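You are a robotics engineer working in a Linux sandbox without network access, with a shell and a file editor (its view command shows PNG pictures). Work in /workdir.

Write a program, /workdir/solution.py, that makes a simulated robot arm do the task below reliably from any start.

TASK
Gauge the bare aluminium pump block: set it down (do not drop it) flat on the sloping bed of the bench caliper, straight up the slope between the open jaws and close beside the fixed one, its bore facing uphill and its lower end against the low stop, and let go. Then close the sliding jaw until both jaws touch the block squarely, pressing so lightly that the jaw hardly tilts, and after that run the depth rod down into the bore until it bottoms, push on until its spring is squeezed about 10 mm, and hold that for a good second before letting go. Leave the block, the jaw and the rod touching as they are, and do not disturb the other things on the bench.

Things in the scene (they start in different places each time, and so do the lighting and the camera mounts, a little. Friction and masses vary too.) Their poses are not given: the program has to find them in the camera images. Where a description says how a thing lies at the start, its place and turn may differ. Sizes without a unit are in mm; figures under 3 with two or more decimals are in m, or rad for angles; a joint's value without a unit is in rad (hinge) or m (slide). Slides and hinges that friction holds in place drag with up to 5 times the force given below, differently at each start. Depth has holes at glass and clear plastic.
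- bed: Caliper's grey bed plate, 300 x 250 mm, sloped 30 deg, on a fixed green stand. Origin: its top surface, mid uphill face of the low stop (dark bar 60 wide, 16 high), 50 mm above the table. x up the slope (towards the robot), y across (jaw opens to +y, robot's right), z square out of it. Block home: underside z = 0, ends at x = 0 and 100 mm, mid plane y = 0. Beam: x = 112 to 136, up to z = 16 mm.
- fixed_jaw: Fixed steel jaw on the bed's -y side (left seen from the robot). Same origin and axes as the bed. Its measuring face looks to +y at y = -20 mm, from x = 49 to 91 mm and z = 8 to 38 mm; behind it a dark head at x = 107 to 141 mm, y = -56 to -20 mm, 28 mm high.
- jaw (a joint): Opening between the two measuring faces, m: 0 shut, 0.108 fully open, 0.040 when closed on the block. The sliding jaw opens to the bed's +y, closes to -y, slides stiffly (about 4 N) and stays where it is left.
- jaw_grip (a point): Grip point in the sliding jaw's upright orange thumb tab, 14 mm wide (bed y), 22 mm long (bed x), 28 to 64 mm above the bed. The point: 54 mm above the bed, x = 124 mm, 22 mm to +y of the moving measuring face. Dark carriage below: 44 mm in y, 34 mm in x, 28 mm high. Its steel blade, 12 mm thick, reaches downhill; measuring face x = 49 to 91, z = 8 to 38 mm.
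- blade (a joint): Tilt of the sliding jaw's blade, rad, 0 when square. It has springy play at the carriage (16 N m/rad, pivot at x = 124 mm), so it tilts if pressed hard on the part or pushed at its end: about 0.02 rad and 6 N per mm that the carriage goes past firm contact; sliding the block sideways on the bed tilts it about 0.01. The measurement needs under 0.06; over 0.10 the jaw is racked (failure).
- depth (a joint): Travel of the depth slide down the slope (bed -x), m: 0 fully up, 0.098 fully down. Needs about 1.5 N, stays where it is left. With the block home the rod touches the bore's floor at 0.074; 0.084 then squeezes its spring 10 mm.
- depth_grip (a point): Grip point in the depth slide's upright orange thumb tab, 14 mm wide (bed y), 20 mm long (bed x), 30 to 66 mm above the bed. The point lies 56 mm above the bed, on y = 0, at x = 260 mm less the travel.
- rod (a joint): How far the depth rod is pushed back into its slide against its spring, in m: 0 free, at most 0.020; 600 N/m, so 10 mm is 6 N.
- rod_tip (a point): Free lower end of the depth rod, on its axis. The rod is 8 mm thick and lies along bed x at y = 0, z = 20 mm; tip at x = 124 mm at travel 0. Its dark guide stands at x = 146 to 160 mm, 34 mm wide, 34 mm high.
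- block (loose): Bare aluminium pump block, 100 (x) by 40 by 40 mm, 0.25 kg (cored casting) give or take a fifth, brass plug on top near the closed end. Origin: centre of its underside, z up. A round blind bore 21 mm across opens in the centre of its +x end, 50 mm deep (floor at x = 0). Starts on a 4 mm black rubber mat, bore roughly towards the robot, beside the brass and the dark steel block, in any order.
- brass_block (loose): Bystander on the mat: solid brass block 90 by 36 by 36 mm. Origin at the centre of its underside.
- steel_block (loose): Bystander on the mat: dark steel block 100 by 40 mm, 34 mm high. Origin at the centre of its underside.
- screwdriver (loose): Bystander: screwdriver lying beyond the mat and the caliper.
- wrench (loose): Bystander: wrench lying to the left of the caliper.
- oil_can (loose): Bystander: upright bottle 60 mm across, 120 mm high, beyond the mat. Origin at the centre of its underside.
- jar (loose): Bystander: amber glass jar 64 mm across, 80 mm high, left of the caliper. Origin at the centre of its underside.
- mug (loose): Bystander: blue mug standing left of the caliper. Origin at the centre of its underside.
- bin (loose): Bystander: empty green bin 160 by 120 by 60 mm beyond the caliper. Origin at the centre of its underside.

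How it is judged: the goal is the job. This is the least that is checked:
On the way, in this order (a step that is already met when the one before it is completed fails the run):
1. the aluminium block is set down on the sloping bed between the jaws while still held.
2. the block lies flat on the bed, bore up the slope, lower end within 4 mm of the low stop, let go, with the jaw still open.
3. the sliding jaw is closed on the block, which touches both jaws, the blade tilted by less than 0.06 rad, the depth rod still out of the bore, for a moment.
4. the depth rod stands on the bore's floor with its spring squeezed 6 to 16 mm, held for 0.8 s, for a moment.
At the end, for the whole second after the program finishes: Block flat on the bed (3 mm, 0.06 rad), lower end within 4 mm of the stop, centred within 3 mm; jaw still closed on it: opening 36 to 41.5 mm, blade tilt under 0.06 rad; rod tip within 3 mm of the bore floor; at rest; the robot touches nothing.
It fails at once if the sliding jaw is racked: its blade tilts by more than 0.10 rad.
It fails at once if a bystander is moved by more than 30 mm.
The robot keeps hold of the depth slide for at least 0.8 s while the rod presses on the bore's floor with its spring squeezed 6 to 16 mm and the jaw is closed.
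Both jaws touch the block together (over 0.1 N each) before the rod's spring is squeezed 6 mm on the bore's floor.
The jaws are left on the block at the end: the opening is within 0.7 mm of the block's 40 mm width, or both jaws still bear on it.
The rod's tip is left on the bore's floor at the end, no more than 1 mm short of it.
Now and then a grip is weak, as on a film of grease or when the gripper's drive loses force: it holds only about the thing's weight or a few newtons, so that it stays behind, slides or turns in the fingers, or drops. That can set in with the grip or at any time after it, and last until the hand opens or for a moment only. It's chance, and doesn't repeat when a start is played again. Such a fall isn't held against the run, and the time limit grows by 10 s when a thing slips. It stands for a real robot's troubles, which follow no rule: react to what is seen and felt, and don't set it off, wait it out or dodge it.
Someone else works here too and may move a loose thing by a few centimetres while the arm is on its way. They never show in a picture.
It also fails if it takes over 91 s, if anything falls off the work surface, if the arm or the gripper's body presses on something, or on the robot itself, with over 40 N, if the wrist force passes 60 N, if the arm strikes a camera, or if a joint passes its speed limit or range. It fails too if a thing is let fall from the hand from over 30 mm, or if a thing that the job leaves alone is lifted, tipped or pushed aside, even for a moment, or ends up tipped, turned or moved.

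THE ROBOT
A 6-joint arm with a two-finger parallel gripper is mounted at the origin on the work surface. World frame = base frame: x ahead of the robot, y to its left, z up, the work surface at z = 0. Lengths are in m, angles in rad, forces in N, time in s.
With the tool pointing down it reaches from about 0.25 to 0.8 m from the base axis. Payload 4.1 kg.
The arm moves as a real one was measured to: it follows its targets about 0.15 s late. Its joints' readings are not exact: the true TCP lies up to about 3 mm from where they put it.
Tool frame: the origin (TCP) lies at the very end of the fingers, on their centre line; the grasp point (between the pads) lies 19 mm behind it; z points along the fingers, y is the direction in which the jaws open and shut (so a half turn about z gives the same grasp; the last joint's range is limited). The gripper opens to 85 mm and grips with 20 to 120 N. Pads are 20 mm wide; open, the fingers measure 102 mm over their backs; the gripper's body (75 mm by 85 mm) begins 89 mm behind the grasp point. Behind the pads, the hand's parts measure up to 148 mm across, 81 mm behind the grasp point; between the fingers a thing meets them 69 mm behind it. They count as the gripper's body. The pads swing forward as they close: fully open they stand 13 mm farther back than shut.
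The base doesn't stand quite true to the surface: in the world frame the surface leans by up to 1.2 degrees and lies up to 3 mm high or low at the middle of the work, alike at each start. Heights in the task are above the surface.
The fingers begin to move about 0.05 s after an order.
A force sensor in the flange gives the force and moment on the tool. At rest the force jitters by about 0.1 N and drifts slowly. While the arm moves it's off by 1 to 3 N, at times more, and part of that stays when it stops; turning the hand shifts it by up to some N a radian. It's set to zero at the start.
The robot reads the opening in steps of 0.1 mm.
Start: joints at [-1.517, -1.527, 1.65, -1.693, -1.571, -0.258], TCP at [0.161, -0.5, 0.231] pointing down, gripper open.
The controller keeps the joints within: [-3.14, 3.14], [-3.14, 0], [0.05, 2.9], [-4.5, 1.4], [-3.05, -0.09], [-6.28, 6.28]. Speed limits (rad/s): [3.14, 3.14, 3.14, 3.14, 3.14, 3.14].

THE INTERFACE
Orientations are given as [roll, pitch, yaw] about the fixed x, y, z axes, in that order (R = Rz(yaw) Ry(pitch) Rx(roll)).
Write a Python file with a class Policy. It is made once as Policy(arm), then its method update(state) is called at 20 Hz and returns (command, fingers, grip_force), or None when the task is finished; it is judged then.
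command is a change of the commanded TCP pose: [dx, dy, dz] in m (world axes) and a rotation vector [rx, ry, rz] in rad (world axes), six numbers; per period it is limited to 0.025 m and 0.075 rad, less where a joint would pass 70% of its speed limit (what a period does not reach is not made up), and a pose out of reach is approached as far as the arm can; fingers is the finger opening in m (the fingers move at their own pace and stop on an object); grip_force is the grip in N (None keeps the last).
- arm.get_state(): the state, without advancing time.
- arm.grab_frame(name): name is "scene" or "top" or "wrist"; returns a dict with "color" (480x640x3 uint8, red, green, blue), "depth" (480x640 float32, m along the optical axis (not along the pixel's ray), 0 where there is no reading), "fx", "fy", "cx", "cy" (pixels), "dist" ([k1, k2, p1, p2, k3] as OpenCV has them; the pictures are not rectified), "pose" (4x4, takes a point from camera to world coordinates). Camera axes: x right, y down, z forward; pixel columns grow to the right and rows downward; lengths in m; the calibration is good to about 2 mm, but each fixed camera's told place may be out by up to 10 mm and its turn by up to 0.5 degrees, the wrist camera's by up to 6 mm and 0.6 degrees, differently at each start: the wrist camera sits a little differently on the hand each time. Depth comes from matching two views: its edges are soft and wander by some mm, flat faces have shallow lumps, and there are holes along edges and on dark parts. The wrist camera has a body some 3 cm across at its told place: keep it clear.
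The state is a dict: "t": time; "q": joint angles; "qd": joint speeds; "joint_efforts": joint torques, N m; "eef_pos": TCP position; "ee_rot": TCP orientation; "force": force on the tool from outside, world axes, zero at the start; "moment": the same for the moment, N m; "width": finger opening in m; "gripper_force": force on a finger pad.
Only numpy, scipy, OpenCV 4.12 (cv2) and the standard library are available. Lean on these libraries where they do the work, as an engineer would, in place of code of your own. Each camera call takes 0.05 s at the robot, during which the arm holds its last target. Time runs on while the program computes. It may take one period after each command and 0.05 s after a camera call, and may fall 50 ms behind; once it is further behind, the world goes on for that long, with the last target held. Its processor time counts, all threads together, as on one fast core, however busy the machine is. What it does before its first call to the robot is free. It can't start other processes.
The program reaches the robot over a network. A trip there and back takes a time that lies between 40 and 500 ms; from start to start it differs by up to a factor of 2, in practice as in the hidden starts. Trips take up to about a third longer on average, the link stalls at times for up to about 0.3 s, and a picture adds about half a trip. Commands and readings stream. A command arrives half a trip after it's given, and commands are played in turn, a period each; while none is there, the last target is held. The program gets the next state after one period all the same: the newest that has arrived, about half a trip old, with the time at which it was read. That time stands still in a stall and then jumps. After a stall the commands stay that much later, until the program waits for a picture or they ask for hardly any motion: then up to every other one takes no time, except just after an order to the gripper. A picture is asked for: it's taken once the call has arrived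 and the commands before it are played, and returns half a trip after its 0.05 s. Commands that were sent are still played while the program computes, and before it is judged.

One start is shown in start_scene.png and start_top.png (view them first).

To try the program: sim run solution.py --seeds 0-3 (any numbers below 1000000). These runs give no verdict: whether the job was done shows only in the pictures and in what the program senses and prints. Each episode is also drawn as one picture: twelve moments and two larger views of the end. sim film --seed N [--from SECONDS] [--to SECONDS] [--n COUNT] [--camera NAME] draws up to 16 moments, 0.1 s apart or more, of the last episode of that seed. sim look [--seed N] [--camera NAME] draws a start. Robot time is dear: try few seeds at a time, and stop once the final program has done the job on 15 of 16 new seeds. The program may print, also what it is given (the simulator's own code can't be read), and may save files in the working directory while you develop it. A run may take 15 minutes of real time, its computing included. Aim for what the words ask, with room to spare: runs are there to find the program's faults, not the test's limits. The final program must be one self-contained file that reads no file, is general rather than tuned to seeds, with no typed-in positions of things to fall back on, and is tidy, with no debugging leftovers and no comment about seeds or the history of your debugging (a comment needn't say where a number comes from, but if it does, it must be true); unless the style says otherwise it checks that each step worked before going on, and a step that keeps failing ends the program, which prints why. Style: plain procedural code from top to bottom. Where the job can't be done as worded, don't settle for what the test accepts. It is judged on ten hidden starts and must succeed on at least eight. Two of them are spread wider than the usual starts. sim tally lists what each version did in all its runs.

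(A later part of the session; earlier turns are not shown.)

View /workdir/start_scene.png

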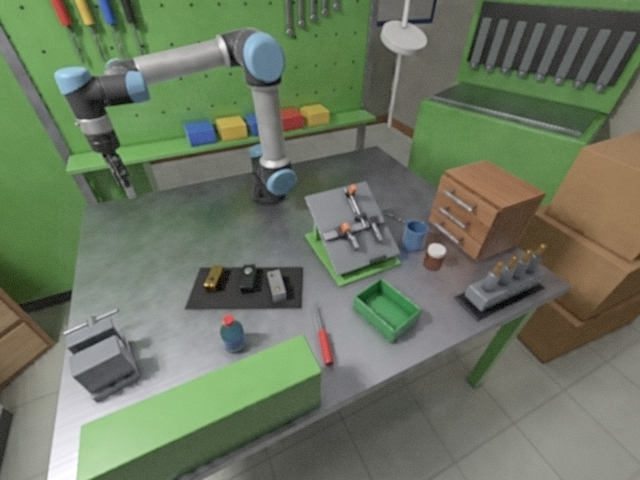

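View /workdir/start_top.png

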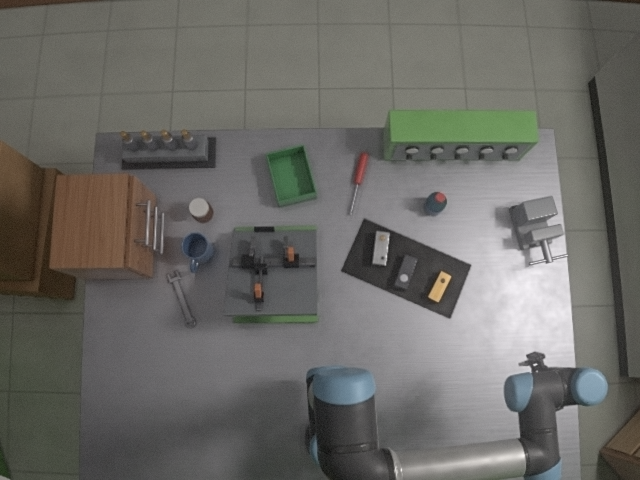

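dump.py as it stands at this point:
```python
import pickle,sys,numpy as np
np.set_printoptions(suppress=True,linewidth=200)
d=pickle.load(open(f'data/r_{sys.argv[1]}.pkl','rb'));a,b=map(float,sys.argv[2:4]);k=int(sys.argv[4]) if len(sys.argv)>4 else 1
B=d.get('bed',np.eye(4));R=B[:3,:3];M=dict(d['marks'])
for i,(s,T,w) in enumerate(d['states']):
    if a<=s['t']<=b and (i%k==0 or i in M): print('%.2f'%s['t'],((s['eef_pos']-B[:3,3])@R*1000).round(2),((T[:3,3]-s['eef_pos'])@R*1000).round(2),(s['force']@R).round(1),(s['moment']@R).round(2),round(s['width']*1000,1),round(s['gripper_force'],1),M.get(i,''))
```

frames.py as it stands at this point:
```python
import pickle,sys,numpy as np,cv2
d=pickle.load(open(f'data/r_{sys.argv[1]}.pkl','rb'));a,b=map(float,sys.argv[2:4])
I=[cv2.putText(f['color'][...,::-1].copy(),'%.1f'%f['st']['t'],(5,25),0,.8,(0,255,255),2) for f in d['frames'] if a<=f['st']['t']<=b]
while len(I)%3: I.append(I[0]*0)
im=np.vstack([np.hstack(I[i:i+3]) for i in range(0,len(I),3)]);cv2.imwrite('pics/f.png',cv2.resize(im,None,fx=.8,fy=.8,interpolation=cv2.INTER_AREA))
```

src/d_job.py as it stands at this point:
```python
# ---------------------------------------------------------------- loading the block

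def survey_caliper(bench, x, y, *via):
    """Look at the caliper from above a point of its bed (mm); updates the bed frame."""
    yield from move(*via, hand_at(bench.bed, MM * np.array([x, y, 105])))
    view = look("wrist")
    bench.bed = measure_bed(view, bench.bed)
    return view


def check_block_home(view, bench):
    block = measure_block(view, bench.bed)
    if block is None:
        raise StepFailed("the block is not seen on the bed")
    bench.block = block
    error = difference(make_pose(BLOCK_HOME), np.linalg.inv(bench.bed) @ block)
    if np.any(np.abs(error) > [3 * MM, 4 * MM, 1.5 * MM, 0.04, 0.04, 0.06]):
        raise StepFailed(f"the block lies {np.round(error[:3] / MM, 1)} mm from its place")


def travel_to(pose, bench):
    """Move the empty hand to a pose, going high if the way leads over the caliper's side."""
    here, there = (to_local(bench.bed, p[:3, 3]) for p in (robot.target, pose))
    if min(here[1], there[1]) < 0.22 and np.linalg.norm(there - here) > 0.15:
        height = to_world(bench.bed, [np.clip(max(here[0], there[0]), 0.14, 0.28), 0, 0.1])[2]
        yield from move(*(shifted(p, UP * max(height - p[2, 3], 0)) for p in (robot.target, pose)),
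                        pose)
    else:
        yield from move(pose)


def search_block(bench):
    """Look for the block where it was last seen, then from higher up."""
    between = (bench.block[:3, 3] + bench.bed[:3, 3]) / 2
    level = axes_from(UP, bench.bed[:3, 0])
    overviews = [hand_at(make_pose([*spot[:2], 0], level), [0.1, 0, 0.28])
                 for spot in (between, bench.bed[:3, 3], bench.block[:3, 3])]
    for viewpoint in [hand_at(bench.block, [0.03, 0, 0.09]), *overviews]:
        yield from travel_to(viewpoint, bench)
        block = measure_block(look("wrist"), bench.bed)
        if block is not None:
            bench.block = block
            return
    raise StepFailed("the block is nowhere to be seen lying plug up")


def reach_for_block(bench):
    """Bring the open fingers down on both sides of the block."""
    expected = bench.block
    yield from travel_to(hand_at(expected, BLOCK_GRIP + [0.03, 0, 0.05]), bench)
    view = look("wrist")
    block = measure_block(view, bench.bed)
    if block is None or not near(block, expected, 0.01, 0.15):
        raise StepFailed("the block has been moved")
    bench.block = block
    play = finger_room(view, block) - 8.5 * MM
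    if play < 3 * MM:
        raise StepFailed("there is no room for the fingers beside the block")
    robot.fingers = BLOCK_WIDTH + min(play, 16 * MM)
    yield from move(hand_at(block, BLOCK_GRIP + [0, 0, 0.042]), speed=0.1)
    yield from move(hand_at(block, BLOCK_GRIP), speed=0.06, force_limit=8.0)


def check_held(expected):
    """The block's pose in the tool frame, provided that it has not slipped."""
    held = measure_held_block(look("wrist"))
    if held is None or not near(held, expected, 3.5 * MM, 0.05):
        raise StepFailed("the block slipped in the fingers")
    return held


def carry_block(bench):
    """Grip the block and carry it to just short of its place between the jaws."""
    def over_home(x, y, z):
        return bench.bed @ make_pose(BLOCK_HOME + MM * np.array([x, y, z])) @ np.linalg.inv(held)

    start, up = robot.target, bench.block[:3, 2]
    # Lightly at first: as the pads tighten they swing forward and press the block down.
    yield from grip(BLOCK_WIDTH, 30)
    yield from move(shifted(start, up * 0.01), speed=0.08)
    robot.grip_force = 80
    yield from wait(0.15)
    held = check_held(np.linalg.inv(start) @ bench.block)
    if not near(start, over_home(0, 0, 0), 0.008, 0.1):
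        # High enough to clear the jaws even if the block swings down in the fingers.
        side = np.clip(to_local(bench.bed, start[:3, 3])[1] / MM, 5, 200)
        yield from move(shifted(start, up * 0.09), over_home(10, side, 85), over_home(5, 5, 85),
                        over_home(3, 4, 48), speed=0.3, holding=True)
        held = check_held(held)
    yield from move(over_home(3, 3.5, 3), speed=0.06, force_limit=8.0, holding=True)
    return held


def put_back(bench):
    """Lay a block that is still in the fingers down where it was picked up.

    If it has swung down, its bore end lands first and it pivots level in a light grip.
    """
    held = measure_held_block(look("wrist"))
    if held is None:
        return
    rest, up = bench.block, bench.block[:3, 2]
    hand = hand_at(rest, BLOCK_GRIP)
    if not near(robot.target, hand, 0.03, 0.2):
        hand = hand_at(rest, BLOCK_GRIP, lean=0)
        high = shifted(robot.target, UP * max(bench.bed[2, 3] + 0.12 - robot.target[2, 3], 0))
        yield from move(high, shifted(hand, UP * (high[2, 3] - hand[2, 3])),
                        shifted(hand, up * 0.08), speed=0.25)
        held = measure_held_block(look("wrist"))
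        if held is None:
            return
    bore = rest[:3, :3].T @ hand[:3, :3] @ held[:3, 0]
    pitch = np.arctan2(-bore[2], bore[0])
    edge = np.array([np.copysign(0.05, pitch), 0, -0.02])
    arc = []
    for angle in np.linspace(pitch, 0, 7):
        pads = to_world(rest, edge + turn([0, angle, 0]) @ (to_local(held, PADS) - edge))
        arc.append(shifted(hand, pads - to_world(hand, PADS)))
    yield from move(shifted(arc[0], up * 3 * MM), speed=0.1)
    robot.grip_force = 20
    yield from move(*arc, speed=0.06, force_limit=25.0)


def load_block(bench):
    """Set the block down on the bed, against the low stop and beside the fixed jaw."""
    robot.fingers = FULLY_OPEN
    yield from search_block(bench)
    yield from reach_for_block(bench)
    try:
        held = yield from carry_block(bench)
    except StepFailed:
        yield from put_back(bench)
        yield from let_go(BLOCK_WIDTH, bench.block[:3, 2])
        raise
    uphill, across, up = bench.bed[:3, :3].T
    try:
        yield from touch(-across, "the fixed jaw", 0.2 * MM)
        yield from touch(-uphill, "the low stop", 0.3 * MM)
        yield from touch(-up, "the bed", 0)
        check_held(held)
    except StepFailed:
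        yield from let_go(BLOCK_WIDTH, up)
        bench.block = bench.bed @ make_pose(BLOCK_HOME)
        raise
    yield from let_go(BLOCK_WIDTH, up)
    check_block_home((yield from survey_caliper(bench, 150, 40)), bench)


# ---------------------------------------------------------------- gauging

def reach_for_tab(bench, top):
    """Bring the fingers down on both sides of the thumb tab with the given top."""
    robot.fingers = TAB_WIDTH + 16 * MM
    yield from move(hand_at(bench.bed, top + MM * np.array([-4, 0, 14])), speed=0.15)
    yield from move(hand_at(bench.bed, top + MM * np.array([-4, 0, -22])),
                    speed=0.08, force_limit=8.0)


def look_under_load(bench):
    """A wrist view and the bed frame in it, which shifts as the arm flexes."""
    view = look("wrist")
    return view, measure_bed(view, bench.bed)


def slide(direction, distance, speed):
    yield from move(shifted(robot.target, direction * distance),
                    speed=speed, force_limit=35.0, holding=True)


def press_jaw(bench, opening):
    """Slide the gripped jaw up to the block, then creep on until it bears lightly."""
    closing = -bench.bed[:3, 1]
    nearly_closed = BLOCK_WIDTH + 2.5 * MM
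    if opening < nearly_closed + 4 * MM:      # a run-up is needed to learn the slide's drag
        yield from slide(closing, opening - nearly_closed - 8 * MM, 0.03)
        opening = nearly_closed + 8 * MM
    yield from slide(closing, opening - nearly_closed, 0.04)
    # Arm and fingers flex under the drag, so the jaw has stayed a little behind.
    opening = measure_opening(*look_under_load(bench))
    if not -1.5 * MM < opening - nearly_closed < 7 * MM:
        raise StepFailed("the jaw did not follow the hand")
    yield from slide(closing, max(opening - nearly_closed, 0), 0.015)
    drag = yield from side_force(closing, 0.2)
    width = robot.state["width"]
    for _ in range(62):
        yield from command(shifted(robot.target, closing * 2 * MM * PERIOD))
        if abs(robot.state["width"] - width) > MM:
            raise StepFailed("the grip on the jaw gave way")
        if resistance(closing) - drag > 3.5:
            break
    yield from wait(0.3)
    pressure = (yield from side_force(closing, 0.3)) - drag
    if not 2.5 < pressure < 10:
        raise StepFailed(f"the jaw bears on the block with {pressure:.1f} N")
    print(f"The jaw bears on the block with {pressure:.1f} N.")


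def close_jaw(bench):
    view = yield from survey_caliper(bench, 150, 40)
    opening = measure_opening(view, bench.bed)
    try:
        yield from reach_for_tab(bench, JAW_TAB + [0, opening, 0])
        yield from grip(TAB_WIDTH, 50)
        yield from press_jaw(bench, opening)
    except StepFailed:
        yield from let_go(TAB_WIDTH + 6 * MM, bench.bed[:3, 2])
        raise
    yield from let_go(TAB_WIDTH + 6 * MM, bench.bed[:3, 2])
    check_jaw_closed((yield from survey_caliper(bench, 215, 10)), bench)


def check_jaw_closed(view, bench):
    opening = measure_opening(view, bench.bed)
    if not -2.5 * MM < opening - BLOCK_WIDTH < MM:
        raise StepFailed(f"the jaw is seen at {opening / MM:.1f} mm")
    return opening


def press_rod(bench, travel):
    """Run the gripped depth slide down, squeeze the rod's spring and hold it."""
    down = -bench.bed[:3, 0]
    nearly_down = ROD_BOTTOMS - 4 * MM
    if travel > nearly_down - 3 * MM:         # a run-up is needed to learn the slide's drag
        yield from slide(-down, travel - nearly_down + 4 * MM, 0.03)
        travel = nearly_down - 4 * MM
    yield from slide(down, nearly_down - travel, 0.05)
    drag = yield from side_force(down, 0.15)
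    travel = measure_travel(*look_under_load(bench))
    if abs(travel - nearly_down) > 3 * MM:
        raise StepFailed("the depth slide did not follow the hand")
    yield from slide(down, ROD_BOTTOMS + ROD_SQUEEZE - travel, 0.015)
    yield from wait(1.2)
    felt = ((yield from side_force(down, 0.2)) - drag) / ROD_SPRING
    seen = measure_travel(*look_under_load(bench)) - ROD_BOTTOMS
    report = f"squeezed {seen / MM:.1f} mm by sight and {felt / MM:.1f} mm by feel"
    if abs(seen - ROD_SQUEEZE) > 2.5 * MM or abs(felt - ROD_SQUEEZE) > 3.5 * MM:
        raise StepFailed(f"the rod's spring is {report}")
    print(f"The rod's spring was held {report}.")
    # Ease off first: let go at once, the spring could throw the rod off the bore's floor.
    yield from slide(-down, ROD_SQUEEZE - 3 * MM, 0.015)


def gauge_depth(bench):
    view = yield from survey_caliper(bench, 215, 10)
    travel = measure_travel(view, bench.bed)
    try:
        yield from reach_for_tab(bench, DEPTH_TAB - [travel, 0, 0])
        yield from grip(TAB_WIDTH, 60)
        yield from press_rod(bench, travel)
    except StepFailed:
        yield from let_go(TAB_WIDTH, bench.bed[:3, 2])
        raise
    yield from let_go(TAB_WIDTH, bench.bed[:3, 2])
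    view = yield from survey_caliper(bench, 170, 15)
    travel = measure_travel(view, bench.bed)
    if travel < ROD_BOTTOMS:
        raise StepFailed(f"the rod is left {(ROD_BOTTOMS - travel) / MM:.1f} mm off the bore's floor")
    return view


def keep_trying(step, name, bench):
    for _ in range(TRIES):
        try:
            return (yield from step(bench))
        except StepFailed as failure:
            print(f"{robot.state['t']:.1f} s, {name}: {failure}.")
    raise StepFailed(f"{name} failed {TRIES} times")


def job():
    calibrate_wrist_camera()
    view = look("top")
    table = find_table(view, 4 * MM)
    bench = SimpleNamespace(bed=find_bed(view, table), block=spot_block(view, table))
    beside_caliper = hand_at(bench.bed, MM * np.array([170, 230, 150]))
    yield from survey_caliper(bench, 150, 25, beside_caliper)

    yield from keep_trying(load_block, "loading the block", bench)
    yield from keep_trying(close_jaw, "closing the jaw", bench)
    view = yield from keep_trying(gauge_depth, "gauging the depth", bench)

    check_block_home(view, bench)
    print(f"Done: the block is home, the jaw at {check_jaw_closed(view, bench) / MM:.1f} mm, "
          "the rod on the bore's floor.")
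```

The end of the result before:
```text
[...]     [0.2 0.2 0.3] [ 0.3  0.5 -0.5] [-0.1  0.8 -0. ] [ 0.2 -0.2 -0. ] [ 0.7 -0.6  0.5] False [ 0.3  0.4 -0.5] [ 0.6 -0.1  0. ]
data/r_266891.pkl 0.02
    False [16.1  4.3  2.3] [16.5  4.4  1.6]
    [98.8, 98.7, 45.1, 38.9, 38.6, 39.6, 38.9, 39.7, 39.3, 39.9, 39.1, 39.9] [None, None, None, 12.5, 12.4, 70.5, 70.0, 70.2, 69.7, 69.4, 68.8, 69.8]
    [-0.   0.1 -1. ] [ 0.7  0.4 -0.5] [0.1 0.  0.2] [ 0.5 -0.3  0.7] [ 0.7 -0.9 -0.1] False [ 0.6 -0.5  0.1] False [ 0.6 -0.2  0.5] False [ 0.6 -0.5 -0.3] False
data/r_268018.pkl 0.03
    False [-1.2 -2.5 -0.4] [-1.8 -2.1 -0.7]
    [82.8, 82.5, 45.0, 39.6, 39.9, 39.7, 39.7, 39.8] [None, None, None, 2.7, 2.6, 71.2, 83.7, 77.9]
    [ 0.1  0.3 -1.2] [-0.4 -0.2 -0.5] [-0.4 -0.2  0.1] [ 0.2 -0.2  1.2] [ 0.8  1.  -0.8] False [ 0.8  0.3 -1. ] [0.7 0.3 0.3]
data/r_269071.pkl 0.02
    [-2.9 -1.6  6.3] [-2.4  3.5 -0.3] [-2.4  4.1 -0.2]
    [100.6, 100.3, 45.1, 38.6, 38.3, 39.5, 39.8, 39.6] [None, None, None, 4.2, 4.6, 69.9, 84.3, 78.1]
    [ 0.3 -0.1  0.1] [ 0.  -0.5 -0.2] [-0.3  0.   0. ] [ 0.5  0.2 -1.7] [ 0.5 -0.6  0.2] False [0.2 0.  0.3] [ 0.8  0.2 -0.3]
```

```bash
cd /workdir; sed -i 's/range(62)/range(70)/; s/if not -2.5 \* MM < opening - BLOCK_WIDTH/if not -3.5 * MM < opening - BLOCK_WIDTH/' src/d_job.py
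cat > inject.txt <<'E'
Dev = Policy
class Policy(Dev):
    t0 = None; over = False
    def update(s, st):
        out = Dev.update(s, st)
        if out is None: return None
        trig, delay, dur, w = INJECT
        if s.t0 is None and out[2] == trig: s.t0 = st['t']
        if s.t0 is not None and not s.over and st['t'] >= s.t0 + delay:
            if st['t'] > s.t0 + delay + dur or (out[1] > w and st['t'] > s.t0 + 1): s.over = True; mark('inject over')
            else: out = (out[0], max(out[1], w), out[2])
        return out
E
cat > inj.sh <<'E'
#!/bin/bash
(cat src/[a-z]_*.py; echo "INJECT=($2)"; cat inject.txt) > inj.py; sim run inj.py --seeds $1 | grep -v ' tab '
E
chmod +x inj.sh; ./inj.sh 15 30,0,99,0.0398; ./inj.sh 16 80,1.2,99,0.0398;  ./inj.sh 17 80,2.4,99,0.0398
```

```text
seed 15: ran (50.93 s, 0.14 s of it while the program computed)
  peaks (forces smoothed over 0.04 s; joint_speed as a share of its limit): {'wrist_N': 13.2, 'joint_speed': 0.42}
  printed:
    7.2 room 0.04 [ 412.4 -229.8   23. ]
    11.4 held [-0.7 -0.   0.2 -0.1  0.3  0. ]
    14.2 held [-0.7 -0.1 -0.2 -0.7  0.1  0. ]
    21.4 held [-0.6 -0.1  0.2 -0.5  0.   0. ]
    21.4 inject over
    24.3 home [ 0.6 -0.3  0.2  0.1  0.  -0.4]
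    The jaw bears on the block with 5.4 N.
    The rod's spring was held squeezed 9.7 mm by sight and 9.2 mm by feel.
    49.3 home [ 0.2 -0.2  0.1  0.1  0.   0. ]
    Done: the block is home, the jaw at 39.5 mm, the rod on the bore's floor.
    data/r_241519.pkl
seed 15 drawn, picture: /workdir/pics/film_26_15.png
1 run
seed 16: ran (53.23 s, 0.19 s of it while the program computed)
  peaks (forces smoothed over 0.04 s; joint_speed as a share of its limit): {'wrist_N': 19.49, 'joint_speed': 0.62}
  printed:
    7.5 room 0.04 [549.7 -87.1  24.5]
    11.9 held [ 0.1 -0.  -0.7 -0.2  0.1  0. ]
    14.9 held [ 0.4 -0.  -0.5 -0.2  0.3  0. ]
    22.7 held [ 0.5 -0.  -0.1 -0.1  0.4  0. ]
    22.7 inject over
    25.8 home [ 0.3 -0.   0.1  0.4 -0.   0.5]
    The jaw bears on the block with 5.9 N.
    The rod's spring was held squeezed 9.4 mm by sight and 9.7 mm by feel.
    51.5 home [ 0.7 -0.2  0.1  0.1 -0.  -0.1]
    Done: the block is home, the jaw at 39.2 mm, the rod on the bore's floor.
    data/r_238510.pkl
seed 16 drawn, picture: /workdir/pics/film_27_16.png
1 run
seed 17: ran (73.54 s, 0.14 s of it while the program computed)
  peaks (forces smoothed over 0.04 s; joint_speed as a share of its limit): {'wrist_N': 16.76, 'joint_speed': 0.35}
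  printed:
    8.2 room 0.04 [ 472.4 -376.9   21.6]
    12.5 held [ 0.5 -0.  -0.8 -0.2  0.   0. ]
    16.0 held [-30.4   0.1 -16.9   0.2  72.6   0.3]
    16.0 held [-30.6   0.1 -16.9   0.2  72.8   0.2]
    20.0 held [-36.9   0.1 -14.7   0.1  84.5   0.1]
    23.7 inject over
    25.2 s, loading the block: the block slipped in the fingers.
    27.4 room 0.04 [ 478.5 -378.9   21.7]
    31.8 held [ 0.3 -0.  -0.9 -0.   0.3  0. ]
    35.1 held [-0.2 -0.  -1.3 -0.2  0.4  0. ]
    42.9 held [-0.1 -0.  -0.9 -0.2  0.5  0. ]
    45.9 home [ 0.6  0.6  0.1  0.2 -0.  -1.2]
    The jaw bears on the block with 5.7 N.
    The rod's spring was held squeezed 9.7 mm by sight and 9.6 mm by feel.
    71.9 home [ 0.7  0.6  0.1  0.1 -0.  -0.4]
    Done: the block is home, the jaw at 39.8 mm, the rod on the bore's floor.
    data/r_267780.pkl
seed 17 drawn, picture: /workdir/pics/film_28_17.png
1 run
```

```bash
cd /workdir; python3 dump.py 241519 12 13 8; python3 dump.py 267780 14.5 25 5 | cut -c1-140; python3 frames.py 267780 12 28; sim film --seed 17 --from 14.5 --to 25 --n 16; sim tally
```

View /workdir/pics/f.png

```text
12.06 [101.56 385.45 -68.8 ] [ 20.03 -12.85  55.59] [-0.1  0.3 -4.6] [-0.05 -0.78  0.05] 39.8 3.2 
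12.46 [110.42 350.08   4.27] [-33.04 -65.75  40.76] [ 2.   1.1 -3.2] [ 0.   -0.5  -0.01] 39.8 3.2 
12.86 [ 62.28 258.47  61.31] [-28.25 -71.77  30.79] [ 0.2  0.1 -3.3] [0.01 0.17 0.01] 39.8 3.2 
14.66 [ 43.5  229.36  82.64] [-14.63 -88.31  13.09] [-0.   2.3 -2.1] [-0.06  0.52 -0.04] 36.4 88.9 
14.79 [ 33.46 192.94  91.41] [  -6.5  -126.86    4.36] [-0.3  2.6 -3.6] [-0.06  0.69 -0.02] 36.4 88.9 
15.13 [ 27.98 116.34  95.42] [  -3.3  -106.36  -15.79] [-0.1  3.6 -2.3] [ 0.15  0.55 -0.09] 36.4 88.9 
15.38 [25.95 48.37 94.13] [ -2.51 -44.23 -35.18] [-0.1  1.2 -2.2] [-0.23  0.59  0.04] 39.8 4.3 
15.65 [23.95  7.49 69.16] [ -0.53  -3.35 -10.37] [-0.2  0.7 -3.4] [-0.19  0.49  0.02] 39.8 3.9 
15.91 [23.25  4.42 60.49] [ 0.17 -0.29 -1.69] [2.3 2.7 9.9] [ 0.31  1.07 -0.16] 39.8 5.1 
16.00 [23.24  4.43 60.41] [ 0.3  -0.29 -1.41] [ 2.6  2.9 10.1] [ 0.33  1.19 -0.18] 39.8 5.1 held
16.55 [23.23  4.42 60.37] [ 4.65 -0.29  6.34] [ 2.7  3.  10.2] [ 0.34  1.21 -0.18] 39.8 5.2 
16.80 [27.07  4.21 64.64] [24.53 11.53 35.93] [-0.2  1.7 -3.9] [-0.09  0.54 -0.02] 39.8 3.9 
17.03 [45.38 11.37 92.83] [25.63 56.79  4.77] [ 0.2 -0.2 -1.9] [-0.26  0.56  0.06] 39.8 4.0 
17.30 [67.31 58.61 98.67] [ 21.69  68.53 -11.24] [ 0.2  1.3 -2.4] [-0.08  0.45 -0.02] 39.8 4.0 
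17.54 [ 84.12 112.41  90.38] [ 22.88  73.71 -13.12] [-0.8 -0.2 -2.8] [ 0.01  0.5  -0.06] 39.8 4.5 
17.79 [101.71 170.07  80.01] [ 23.29  75.04 -12.93] [-0.4 -0.  -2.1] [-0.04  0.34 -0.04] 39.8 4.5 
18.04 [119.69 228.94  69.83] [ 23.3   75.14 -12.91] [-0.9  1.3 -3.1] [-0.04  0.28 -0.02] 39.8 4.5 
18.29 [137.68 287.88  59.63] [ 23.31  75.19 -12.89] [ 0.1  1.3 -2.5] [-0.03  0.24 -0.02] 39.8 4.5 
18.52 [154.46 342.87  50.11] [ 24.52  79.18 -13.54] [ 0.1  0.6 -2.9] [-0.03  0.18 -0.01] 39.8 4.5 
18.80 [174.24 407.7   38.92] [ 22.75  73.33 -12.52] [ 0.4  1.7 -3.6] [-0.04  0.14 -0.02] 39.8 4.5 
19.03 [191.01 462.69  29.42] [ 11.3   61.83 -24.87] [-0.4  0.7 -3.3] [-0.03  0.06 -0.  ] 39.8 4.5 
19.30 [202.64 515.5   11.79] [-24.39  12.93 -53.51] [ 1.3  2.6 -3.2] [ 0.24 -0.11 -0.16] 39.8 4.5 
19.55 [188.22 527.76 -22.93] [-16.48   0.66 -30.53] [-0.2  2.  -3.3] [-0.01 -0.   -0.03] 39.8 4.5 
19.78 [173.8  528.12 -50.29] [-2.06  0.29 -3.18] [-0.4  1.  -3.9] [-0.06  0.01 -0.  ] 39.8 4.5 
19.97 [171.9  528.23 -53.53] [ 0.11  0.11 -0.24] [ 0.2  1.3 -3.2] [-0.05  0.03  0.  ] 39.8 4.5 held
20.27 [171.7  528.25 -53.8 ] [ 1.41 -0.21 -1.19] [ 0.4  1.4 -2.8] [-0.05  0.03 -0.01] 39.8 4.5 
20.50 [172.41 528.06 -54.63] [ 15.84  -4.05 -17.09] [-0.2  1.6 -2.6] [-0.04  0.12 -0.  ] 39.8 4.5 
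20.77 [185.47 524.66 -69.02] [ 19.28  -5.06 -20.95] [-0.7  1.5 -2.2] [-0.02  0.    0.01] 39.8 4.5 
21.01 [200.72 520.59 -85.85] [ 20.53  -5.4  -22.37] [ 0.2  2.1 -2.7] [-0.04  0.    0.01] 39.8 4.5 
21.27 [ 217.97  515.99 -104.87] [ 10.23  -2.65 -11.03] [ 0.1  1.  -3.2] [-0.06  0.    0.02] 39.8 4.5 
21.52 [ 227.34  513.44 -115.2 ] [ 0.86 -0.11 -0.7 ] [-0.1  0.9 -3.2] [-0.06 -0.04  0.02] 39.8 4.5 
21.77 [ 228.16  513.2  -116.14] [-4.2   0.74 -0.74] [-0.3  1.3 -2.8] [-0.05  0.02  0.01] 39.8 4.5 
22.02 [ 225.42  513.56 -116.94] [-14.82   3.08   5.63] [ 0.3  0.9 -3.6] [-0.05 -0.05  0.01] 39.8 4.5 
22.27 [ 213.87  515.9  -112.59] [-17.61   3.4    4.57] [ 3.  -0.5  0.9] [-0.48 -0.12  0.22] 39.8 4.6 
22.52 [ 200.23  518.57 -108.61] [-18.7    3.18   1.1 ] [2.8 0.5 1.7] [-0.36  0.13  0.16] 39.8 4.4 
22.74 [ 187.    520.86 -107.27] [-20.09   3.07  -2.53] [1.8 0.5 1.6] [-0.26  0.33  0.08] 39.8 4.2 
23.02 [ 170.82  523.36 -108.77] [-17.88   2.39  -6.02] [0.5 0.5 1.9] [-0.16  0.48  0.04] 39.8 4.0 
23.27 [ 156.41  525.29 -113.21] [-13.67   1.61  -6.98] [-0.   1.1  0.3] [-0.04  0.5  -0.03] 39.8 3.8 
23.52 [ 145.34  526.55 -118.8 ] [-2.81  0.38 -1.5 ] [-0.   2.3 -0.6] [ 0.05  0.34 -0.07] 39.8 3.7 
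23.77 [ 142.64  526.84 -120.4 ] [-0.1  0.1  0.1] [ 0.5  1.5 -1.7] [-0.01  0.05 -0.01] 39.8 3.6 inject over
24.02 [ 142.54  526.93 -120.32] [-0.01 -0.    0.02] [ 1.5  1.3 -0.2] [-0.03  0.05 -0.01] 44.8 0.0 
24.25 [ 142.54  526.94 -120.3 ] [-0.01 -0.01 -0.  ] [ 1.7  1.4 -0.3] [-0.04  0.05 -0.01] 50.0 0.0 
24.52 [ 142.6   526.93 -120.24] [11.1   0.   19.47] [ 1.6  1.3 -0.5] [-0.04  0.05 -0.02] 50.0 0.0 
24.77 [ 150.08  526.87 -107.34] [14.79  0.06 26.1 ] [ 0.6  1.6 -0.3] [-0.04  0.03  0.01] 50.0 0.0 
picture: /workdir/pics/part_0_17.png
version 1, probe0.py: 6 runs, on seeds 0-5; peak wrist force 0 N, highest fall 0 mm, largest shift of a thing to be left alone 0 mm
version 2, probe1.py: 3 runs, on seeds 1-3; peak wrist force 2 N, highest fall 0 mm, largest shift of a thing to be left alone 0 mm
version 3, dev.py: 2 runs, on seeds 1-2; peak wrist force 22 N, highest fall 0 mm, largest shift of a thing to be left alone 0 mm
version 4, dev.py: 2 runs, on seeds 1-2; peak wrist force 23 N, highest fall 0 mm, largest shift of a thing to be left alone 0 mm
version 5, dev.py: 4 runs, on seeds 3-6; peak wrist force 20 N, highest fall 0 mm, largest shift of a thing to be left alone 0 mm
version 6, dev.py: 8 runs, on seeds 7-14; peak wrist force 31 N, highest fall 0 mm, largest shift of a thing to be left alone 0 mm
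version 7, inj.py: 1 runs, on seeds 15; peak wrist force 13 N, highest fall 0 mm, largest shift of a thing to be left alone 0 mm
version 8, inj.py: 1 runs, on seeds 16; peak wrist force 20 N, highest fall 0 mm, largest shift of a thing to be left alone 0 mm
version 9, inj.py: 1 runs, on seeds 17; peak wrist force 17 N, highest fall 0 mm, largest shift of a thing to be left alone 0 mm
The program as it stands hasn't run.
```

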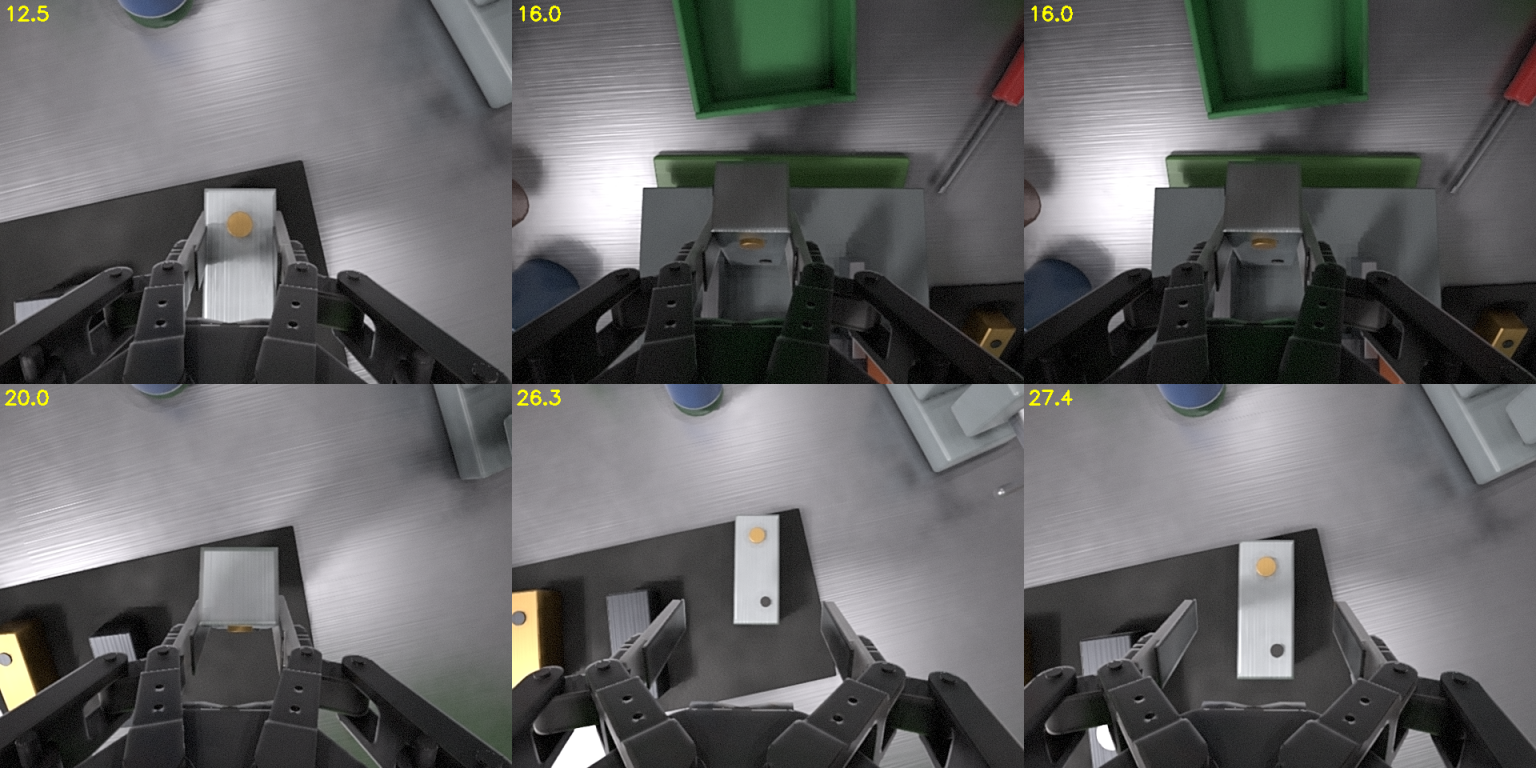

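```bash
cd /workdir; sed -i 's/over_home(3, 4, 48)/over_home(3, 4, 64)/' src/d_job.py
cat >> inject.txt <<'E'
if INJECT[0] in (30, 80):
    _kt = keep_trying
    def keep_trying(step, name, bench):
        if step is not load_block: raise StepFailed('dev: end after loading')
        return (yield from _kt(step, name, bench))
    TRIES = 2
E
./inj.sh 18 80,0.9,99,0.03993; ./inj.sh 19 80,1.5,99,0.03996;  ./inj.sh 20 80,2.6,99,0.03996; ./inj.sh 21 30,0,99,0.03996
```

```text
seed 18: ran (25.07 s, 0.05 s of it while the program computed)
  peaks (forces smoothed over 0.04 s; joint_speed as a share of its limit): {'wrist_N': 10.47, 'joint_speed': 0.53}
  printed:
    7.0 room 0.04 [ 480.7 -223.2   23.6]
    11.2 held [-0.1 -0.  -0.8 -0.   0.2  0. ]
    13.7 held None
    13.7 held None
    13.7 inject over
    15.6 s, loading the block: the block slipped in the fingers.
    23.6 s, loading the block: the block is nowhere to be seen lying plug up.
    Stopped: loading the block failed 2 times.
    data/r_253582.pkl
seed 18 drawn, picture: /workdir/pics/film_29_18.png
1 run
seed 19: ran (38.23 s, 0.11 s of it while the program computed)
  peaks (forces smoothed over 0.04 s; joint_speed as a share of its limit): {'wrist_N': 32.09, 'joint_speed': 0.31}
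  printed:
    7.9 room 0.04 [ 554.6 -311.9   24.2]
    12.2 held [ 0.7 -0.1 -9.8 -0.3  0.   0. ]
    12.2 held [ 0.7 -0.  -9.9 -0.1  0.1  0. ]
    14.1 inject over
    15.7 s, loading the block: the block slipped in the fingers.
    18.1 room 0.04 [ 555.5 -312.3   24.2]
    22.5 held [ 0.5 -0.  -0.8 -0.2  0.   0. ]
    25.5 held [ 0.5  0.  -1.   0.  -0.1  0. ]
    33.4 held [ 0.5 -0.  -0.8 -0.2 -0.  -0. ]
    36.5 home [ 0.   0.   0.1  0.1 -0.  -0.7]
    Stopped: dev: end after loading.
    data/r_266983.pkl
seed 19 drawn, picture: /workdir/pics/film_30_19.png
1 run
seed 20: ran (37.18 s, 0.09 s of it while the program computed)
  peaks (forces smoothed over 0.04 s; joint_speed as a share of its limit): {'wrist_N': 11.71, 'joint_speed': 0.36}
  printed:
    7.9 room 0.04 [ 543.6 -338.4   22.9]
    12.2 held [-0.3  0.  -3.6  0.1  0.1 -0. ]
    12.2 held [-0.2 -0.1 -3.6 -0.5 -0.1 -0. ]
    14.6 inject over
    15.2 s, loading the block: the block slipped in the fingers.
    17.3 room 0.04 [ 543.  -337.6   22.9]
    21.6 held [-0.   0.  -0.6  0.1  0.  -0. ]
    24.8 held [-0.5  0.  -0.7  0.   0.2 -0. ]
    32.4 held [-0.5 -0.  -0.7 -0.3  0.4  0. ]
    35.5 home [ 0.  -0.7  0.1  0.2  0.  -0.6]
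    Stopped: dev: end after loading.
    data/r_264359.pkl
seed 20 drawn, picture: /workdir/pics/film_31_20.png
1 run
seed 21: ran (35.98 s, 0.15 s of it while the program computed)
  peaks (forces smoothed over 0.04 s; joint_speed as a share of its limit): {'wrist_N': 7.0, 'joint_speed': 0.26}
  printed:
    7.6 room 0.04 [ 500.1 -384.4   22.6]
    12.0 held [ 0.8  0.1 -9.7  0.3  0.  -0. ]
    12.0 held [ 0.8  0.2 -9.7  0.8  0.1 -0. ]
    13.8 inject over
    15.3 s, loading the block: the block slipped in the fingers.
    17.5 room 0.04 [ 499.8 -384.8   22.6]
    21.8 held [ 0.2 -0.1 -0.8 -0.6  0.3  0. ]
    24.9 held [ 0.3 -0.  -1.  -0.1 -0.1 -0. ]
    31.4 held [-1.   0.  -3.8  0.2 -0.1  0. ]
    34.4 home [ 0.4 -0.2  0.1  0.3 -0.1 -0.8]
    Stopped: dev: end after loading.
    data/r_263752.pkl
seed 21 drawn, picture: /workdir/pics/film_32_21.png
1 run
```

```bash
cd /workdir; python3 dump.py 266983 10.9 14.5 3 | cut -c1-140; echo; python3 dump.py 264359 10.9 14.5 4 | cut -c1-140; echo; python3 dump.py 263752 25 32 4 | cut -c1-140;  python3 frames.py 253582 13 28
```

View /workdir/pics/f.png

```text
10.96 [-45.97 496.18 -17.59] [0.02 0.01 0.  ] [ 1.3  1.4 -0.6] [ 0.35 -0.48 -0.29] 40.7 0.5 
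11.13 [-45.91 496.37 -17.28] [-0.04 -0.18 -0.31] [4.2 1.3 1.6] [ 0.13 -0.74 -0.03] 38.8 30.8 
11.29 [-45.94 496.3  -17.37] [-0.01 -0.11 -0.22] [1.1 1.1 0.2] [ 0.26 -0.34 -0.26] 39.4 15.0 
11.44 [-45.96 496.31 -17.37] [ 0.84 -0.13  1.22] [1.5 1.1 0.2] [ 0.21 -0.44 -0.18] 39.4 15.0 
11.58 [-45.96 496.31 -17.37] [ 4.49 -0.14  7.59] [ 0.8  0.9 -0.2] [ 0.26 -0.38 -0.24] 39.4 14.5 
11.72 [-45.23 496.18 -16.57] [ 4.27 -0.01  7.65] [ 0.2  0.9 -2.4] [ 0.34 -0.57 -0.24] 39.4 13.9 
11.77 [-44.42 496.18 -15.18] [ 3.45 -0.01  6.26] [-0.8  0.9 -2.6] [ 0.34 -0.57 -0.23] 39.4 13.3 
11.92 [-41.87 496.21 -10.49] [ 0.91 -0.04  1.57] [ 0.1  0.7 -1.7] [ 0.24 -0.56 -0.14] 39.4 11.5 
12.18 [-41.01 496.19  -9.04] [ 0.04 -0.03  0.12] [-0.3  1.  -2. ] [ 0.33 -0.52 -0.23] 39.2 14.5 
12.23 [-40.99 496.2   -9.04] [ 0.09 -0.06  0.36] [-0.5  0.8 -1.9] [ 0.32 -0.52 -0.22] 39.2 14.5 held
12.76 [-40.98 496.18  -9.01] [ 0.6  -0.2   2.01] [-0.6  0.9 -2. ] [ 0.32 -0.51 -0.23] 39.2 14.5 
12.93 [-40.93 496.13  -8.88] [ 0.84 -0.24  2.84] [-0.4  1.  -2.3] [ 0.34 -0.57 -0.24] 39.2 14.5 
13.06 [-40.49 496.    -7.53] [ 0.41 -0.11  1.49] [ 0.1  0.5 -2.3] [ 0.25 -0.64 -0.14] 39.2 14.5 
13.20 [-40.16 495.87  -6.45] [0.08 0.02 0.4 ] [-0.2  0.4 -2.1] [ 0.24 -0.64 -0.13] 39.2 14.5 
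13.38 [-40.09 495.88  -6.21] [-1.02  0.01 -1.59] [-0.3  1.1 -2. ] [ 0.3  -0.57 -0.18] 39.2 14.5 
13.49 [-40.1  495.92  -6.13] [-1.57 -0.04 -2.58] [ 1.8  0.6 -0.7] [ 0.19 -0.71 -0.09] 38.8 21.7 
13.68 [-40.88 496.18  -6.1 ] [-0.79 -0.3  -2.61] [23.9 -2.  15.2] [-1.29 -1.7   1.59] 38.8 24.1 
13.80 [-41.33 496.35  -6.2 ] [-0.34 -0.47 -2.51] [5.4 0.7 7.5] [-0.14  0.54  0.03] 39.8 5.6 
13.98 [-41.71 496.43  -7.86] [ 0.04 -0.56 -0.85] [1.4 3.4 3. ] [ 0.67  0.25 -0.74] 40.0 2.0 
14.12 [-41.73 496.46  -7.9 ] [ 0.05 -0.59 -0.81] [1.7 3.1 2.9] [ 0.65  0.22 -0.73] 40.0 2.0 
14.18 [-41.73 496.46  -7.91] [ 0.06 -0.58 -0.8 ] [1.7 3.2 2.9] [ 0.64  0.21 -0.73] 40.0 2.0 inject over
14.29 [-41.73 496.45  -7.9 ] [ 0.06 -0.58 -0.81] [1.6 3.1 3. ] [ 0.66  0.21 -0.73] 40.0 2.0 
14.43 [-41.66 495.91  -8.65] [-0.01 -0.04 -0.06] [ 1.   0.5 -0.9] [ 0.2  -0.56 -0.09] 43.2 0.0 

11.05 [ 79.13 504.49 -88.45] [-0.1  -0.25 -0.39] [ 6.6  7.2 -0.3] [ 0.07 -0.68 -0.14] 38.8 30.6 
11.26 [ 79.05 504.39 -88.62] [ 0.82 -0.16  1.22] [ 3.2  7.9 -1.9] [ 0.27 -0.4  -0.42] 39.4 14.0 
11.46 [ 79.22 504.24 -88.55] [ 4.72 -0.08  8.23] [ 1.6  7.9 -4.3] [ 0.34 -0.56 -0.4 ] 39.4 13.4 
11.66 [ 82.33 504.11 -83.35] [1.69 0.05 3.17] [ 1.4  7.  -5. ] [ 0.3  -0.7  -0.33] 38.3 38.8 
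11.87 [ 83.9  504.09 -80.61] [0.13 0.08 0.43] [ 1.3  7.1 -5.7] [ 0.31 -0.71 -0.33] 38.3 38.8 
12.07 [ 84.   504.05 -80.44] [0.02 0.12 0.27] [ 1.2  7.7 -5.8] [ 0.31 -0.7  -0.34] 38.3 38.8 
12.16 [ 84.02 504.07 -80.43] [-0.13  0.11  0.01] [ 1.3  7.6 -5.9] [ 0.33 -0.73 -0.35] 36.0 88.5 held
12.62 [ 84.02 504.05 -80.45] [-1.02  0.18 -1.66] [ 1.4  7.5 -5.9] [ 0.31 -0.72 -0.33] 36.0 88.5 
12.82 [ 83.54 504.15 -81.31] [-1.06  0.12 -1.77] [ 1.5  7.5 -5.7] [ 0.31 -0.71 -0.34] 36.0 88.5 
13.01 [ 82.62 504.13 -83.13] [-0.26  0.13 -0.17] [ 1.5  7.3 -5.4] [ 0.31 -0.7  -0.34] 36.0 88.5 
13.21 [ 82.46 504.17 -83.38] [-1.46  0.15 -2.36] [ 1.8  7.2 -5.5] [ 0.31 -0.7  -0.34] 36.0 88.5 
13.41 [ 81.47 504.19 -85.15] [-0.47  0.13 -0.6 ] [ 1.7  7.  -5.2] [ 0.33 -0.7  -0.35] 36.0 88.5 
13.61 [ 81.17 504.22 -85.62] [-0.16  0.1  -0.13] [ 9.1  5.  -0.9] [-0.42 -1.32  0.56] 36.0 89.4 
13.82 [ 81.08 504.26 -85.82] [-0.08  0.06  0.07] [ 1.8  7.2 -5.1] [ 0.32 -0.71 -0.33] 38.1 42.5 
14.02 [ 81.01 504.32 -85.76] [-0.  0.  0.] [ 2.9  7.2 -3.3] [ 0.24 -0.56 -0.31] 46.0 0.0 
14.20 [ 81.01 504.32 -85.76] [-0.   -0.01  0.01] [ 3.1  7.5 -3.3] [ 0.24 -0.56 -0.29] 50.0 0.0 
14.39 [ 81.01 504.29 -85.77] [ 7.48 -0.09 13.02] [ 3.   7.3 -3.3] [ 0.24 -0.57 -0.3 ] 50.0 0.0 

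25.23 [23.89  4.32 74.73] [ 0.03 -0.07 -5.7 ] [ 0.1 -0.3 -2.7] [-0.03  0.52  0.03] 36.3 88.9 
25.45 [23.81  4.29 71.74] [  0.07  -0.18 -14.71] [-0.  -0.  -1.9] [-0.02  0.53  0.04] 36.3 88.9 
25.65 [23.81  4.19 61.29] [  0.04  -0.2  -16.25] [-0.1  0.2 -2.3] [-0.02  0.5   0.02] 36.3 88.9 
25.86 [23.8   4.04 49.3 ] [  0.02  -0.18 -16.26] [ 0.4 -0.3 -2.9] [-0.01  0.51  0.03] 36.3 88.9 
26.03 [23.76  3.96 39.33] [  0.03  -0.23 -18.3 ] [-0.1 -0.4 -2.6] [-0.01  0.5   0.01] 36.3 88.9 
26.25 [23.74  3.82 26.8 ] [  0.03  -0.16 -12.41] [ 0.2 -0.3 -2.5] [-0.01  0.51  0.03] 36.3 88.9 
26.45 [23.79  3.72 16.68] [-0.02 -0.06 -2.34] [-0.1  0.  -2.9] [0.   0.49 0.03] 36.3 88.9 
26.65 [23.76  3.7  14.24] [ 0.01 -0.04  0.09] [-0.1 -0.6 -2.5] [-0.    0.51  0.01] 36.3 88.9 
26.85 [23.75  3.69 14.06] [ 0.02 -0.33  0.27] [-0.1 -0.6 -2.5] [-0.    0.51  0.01] 36.3 88.9 
27.03 [23.75  3.63 14.04] [ 0.02 -0.86  0.29] [ 0.  -0.1 -3.1] [0.01 0.51 0.01] 36.3 88.9 
27.26 [23.76  3.06 14.04] [ 0.01 -0.9   0.29] [ 0.2 -0.4 -3. ] [-0.    0.51  0.02] 36.3 88.9 
27.46 [23.75  2.49 14.04] [ 0.02 -0.92  0.29] [-0.  -0.  -2.9] [-0.    0.51  0.04] 36.3 88.9 
27.65 [23.71  1.91 14.12] [ 0.05 -0.94  0.21] [ 0.3  0.7 -2.5] [0.04 0.53 0.03] 36.3 84.0 
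27.85 [23.65  1.35 14.43] [ 0.11 -0.99 -0.1 ] [0.3 0.4 0.1] [0.11 0.63 0.01] 36.2 84.5 
28.05 [23.66  0.76 14.44] [ 0.11 -1.   -0.1 ] [ 0.4  0.8 -0.1] [0.11 0.63 0.03] 36.2 84.5 
28.26 [23.66  0.13 14.45] [ 0.1  -0.96 -0.12] [-0.1  0.5  0.4] [0.1  0.62 0.01] 36.2 84.5 
28.46 [23.64 -0.47 14.43] [ 0.12 -0.97 -0.09] [-0.4  0.7  0.2] [0.11 0.63 0.01] 36.2 84.5 
28.65 [23.65 -1.   14.45] [ 0.1  -1.03 -0.12] [0.2 2.  0.2] [ 0.39  0.59 -0.03] 36.2 84.5 
28.85 [23.62 -1.16 14.44] [ 0.14  0.32 -0.1 ] [0.6 5.5 0.4] [ 1.29  0.42 -0.16] 36.2 84.6 
29.06 [23.62 -0.82 14.47] [ 0.14 -0.02 -0.13] [-0.5  1.   0.1] [0.11 0.7  0.01] 36.2 84.5 
29.25 [23.62 -0.79 14.46] [ 0.14 -0.05 -0.13] [-0.5  0.4  0.5] [-0.01  0.74  0.01] 36.2 84.5 
29.44 [23.62 -0.79 14.46] [-0.31 -0.05 -0.13] [-0.6  0.1  0.4] [-0.03  0.74  0.02] 36.2 84.5 
29.64 [23.52 -0.81 14.43] [-0.81 -0.03 -0.1 ] [0.5 0.7 0.5] [-0.    0.43  0.03] 36.2 84.6 
29.85 [22.95 -0.8  14.42] [-0.84 -0.03 -0.09] [1.  0.1 0.3] [0.02 0.36 0.03] 36.2 84.5 
30.05 [22.77 -0.83 14.36] [ 0.41 -0.   -0.03] [8.5 1.2 1.8] [ 0.27 -1.56  0.02] 36.2 84.9 
30.23 [23.01 -0.88 14.41] [ 0.18  0.04 -0.08] [ 0.5 -0.4 -0.1] [-0.1   0.52  0.04] 36.2 84.5 
30.43 [23.06 -0.86 14.45] [ 0.13  0.02 -0.12] [-0.4 -0.5 -0.2] [-0.16  0.73  0.03] 36.2 84.5 
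30.64 [23.06 -0.85 14.46] [ 0.13  0.01 -0.58] [-0.5 -0.6  0.2] [-0.16  0.74  0.03] 36.2 84.5 
30.86 [23.02 -0.85 14.34] [ 0.16  0.01 -1.06] [-0.6 -0.4  1.4] [-0.17  0.84  0.03] 36.2 84.6 
31.03 [22.98 -0.86 14.21] [0.21 0.02 0.05] [0.6 0.  4.8] [-0.14  0.8   0.04] 36.2 85.0 
31.25 [23.05 -0.82 14.36] [ 0.14 -0.02 -0.1 ] [-0.4 -0.3  1.3] [-0.11  0.71  0.03] 36.2 84.6 
31.40 [23.04 -0.81 14.43] [ 0.15 -0.02 -0.17] [-0.9 -0.3  0.6] [-0.08  0.8   0.01] 36.2 84.5 held
31.67 [23.04 -0.81 14.44] [ 0.15 -0.03 -0.18] [-0.8 -0.2  0.5] [-0.06  0.8   0.01] 36.2 84.5 
31.87 [23.15 -0.79 14.13] [ 0.03 -0.05  0.13] [ 1.2 -0.1 -0.4] [0.01 0.33 0.02] 40.6 0.0
```

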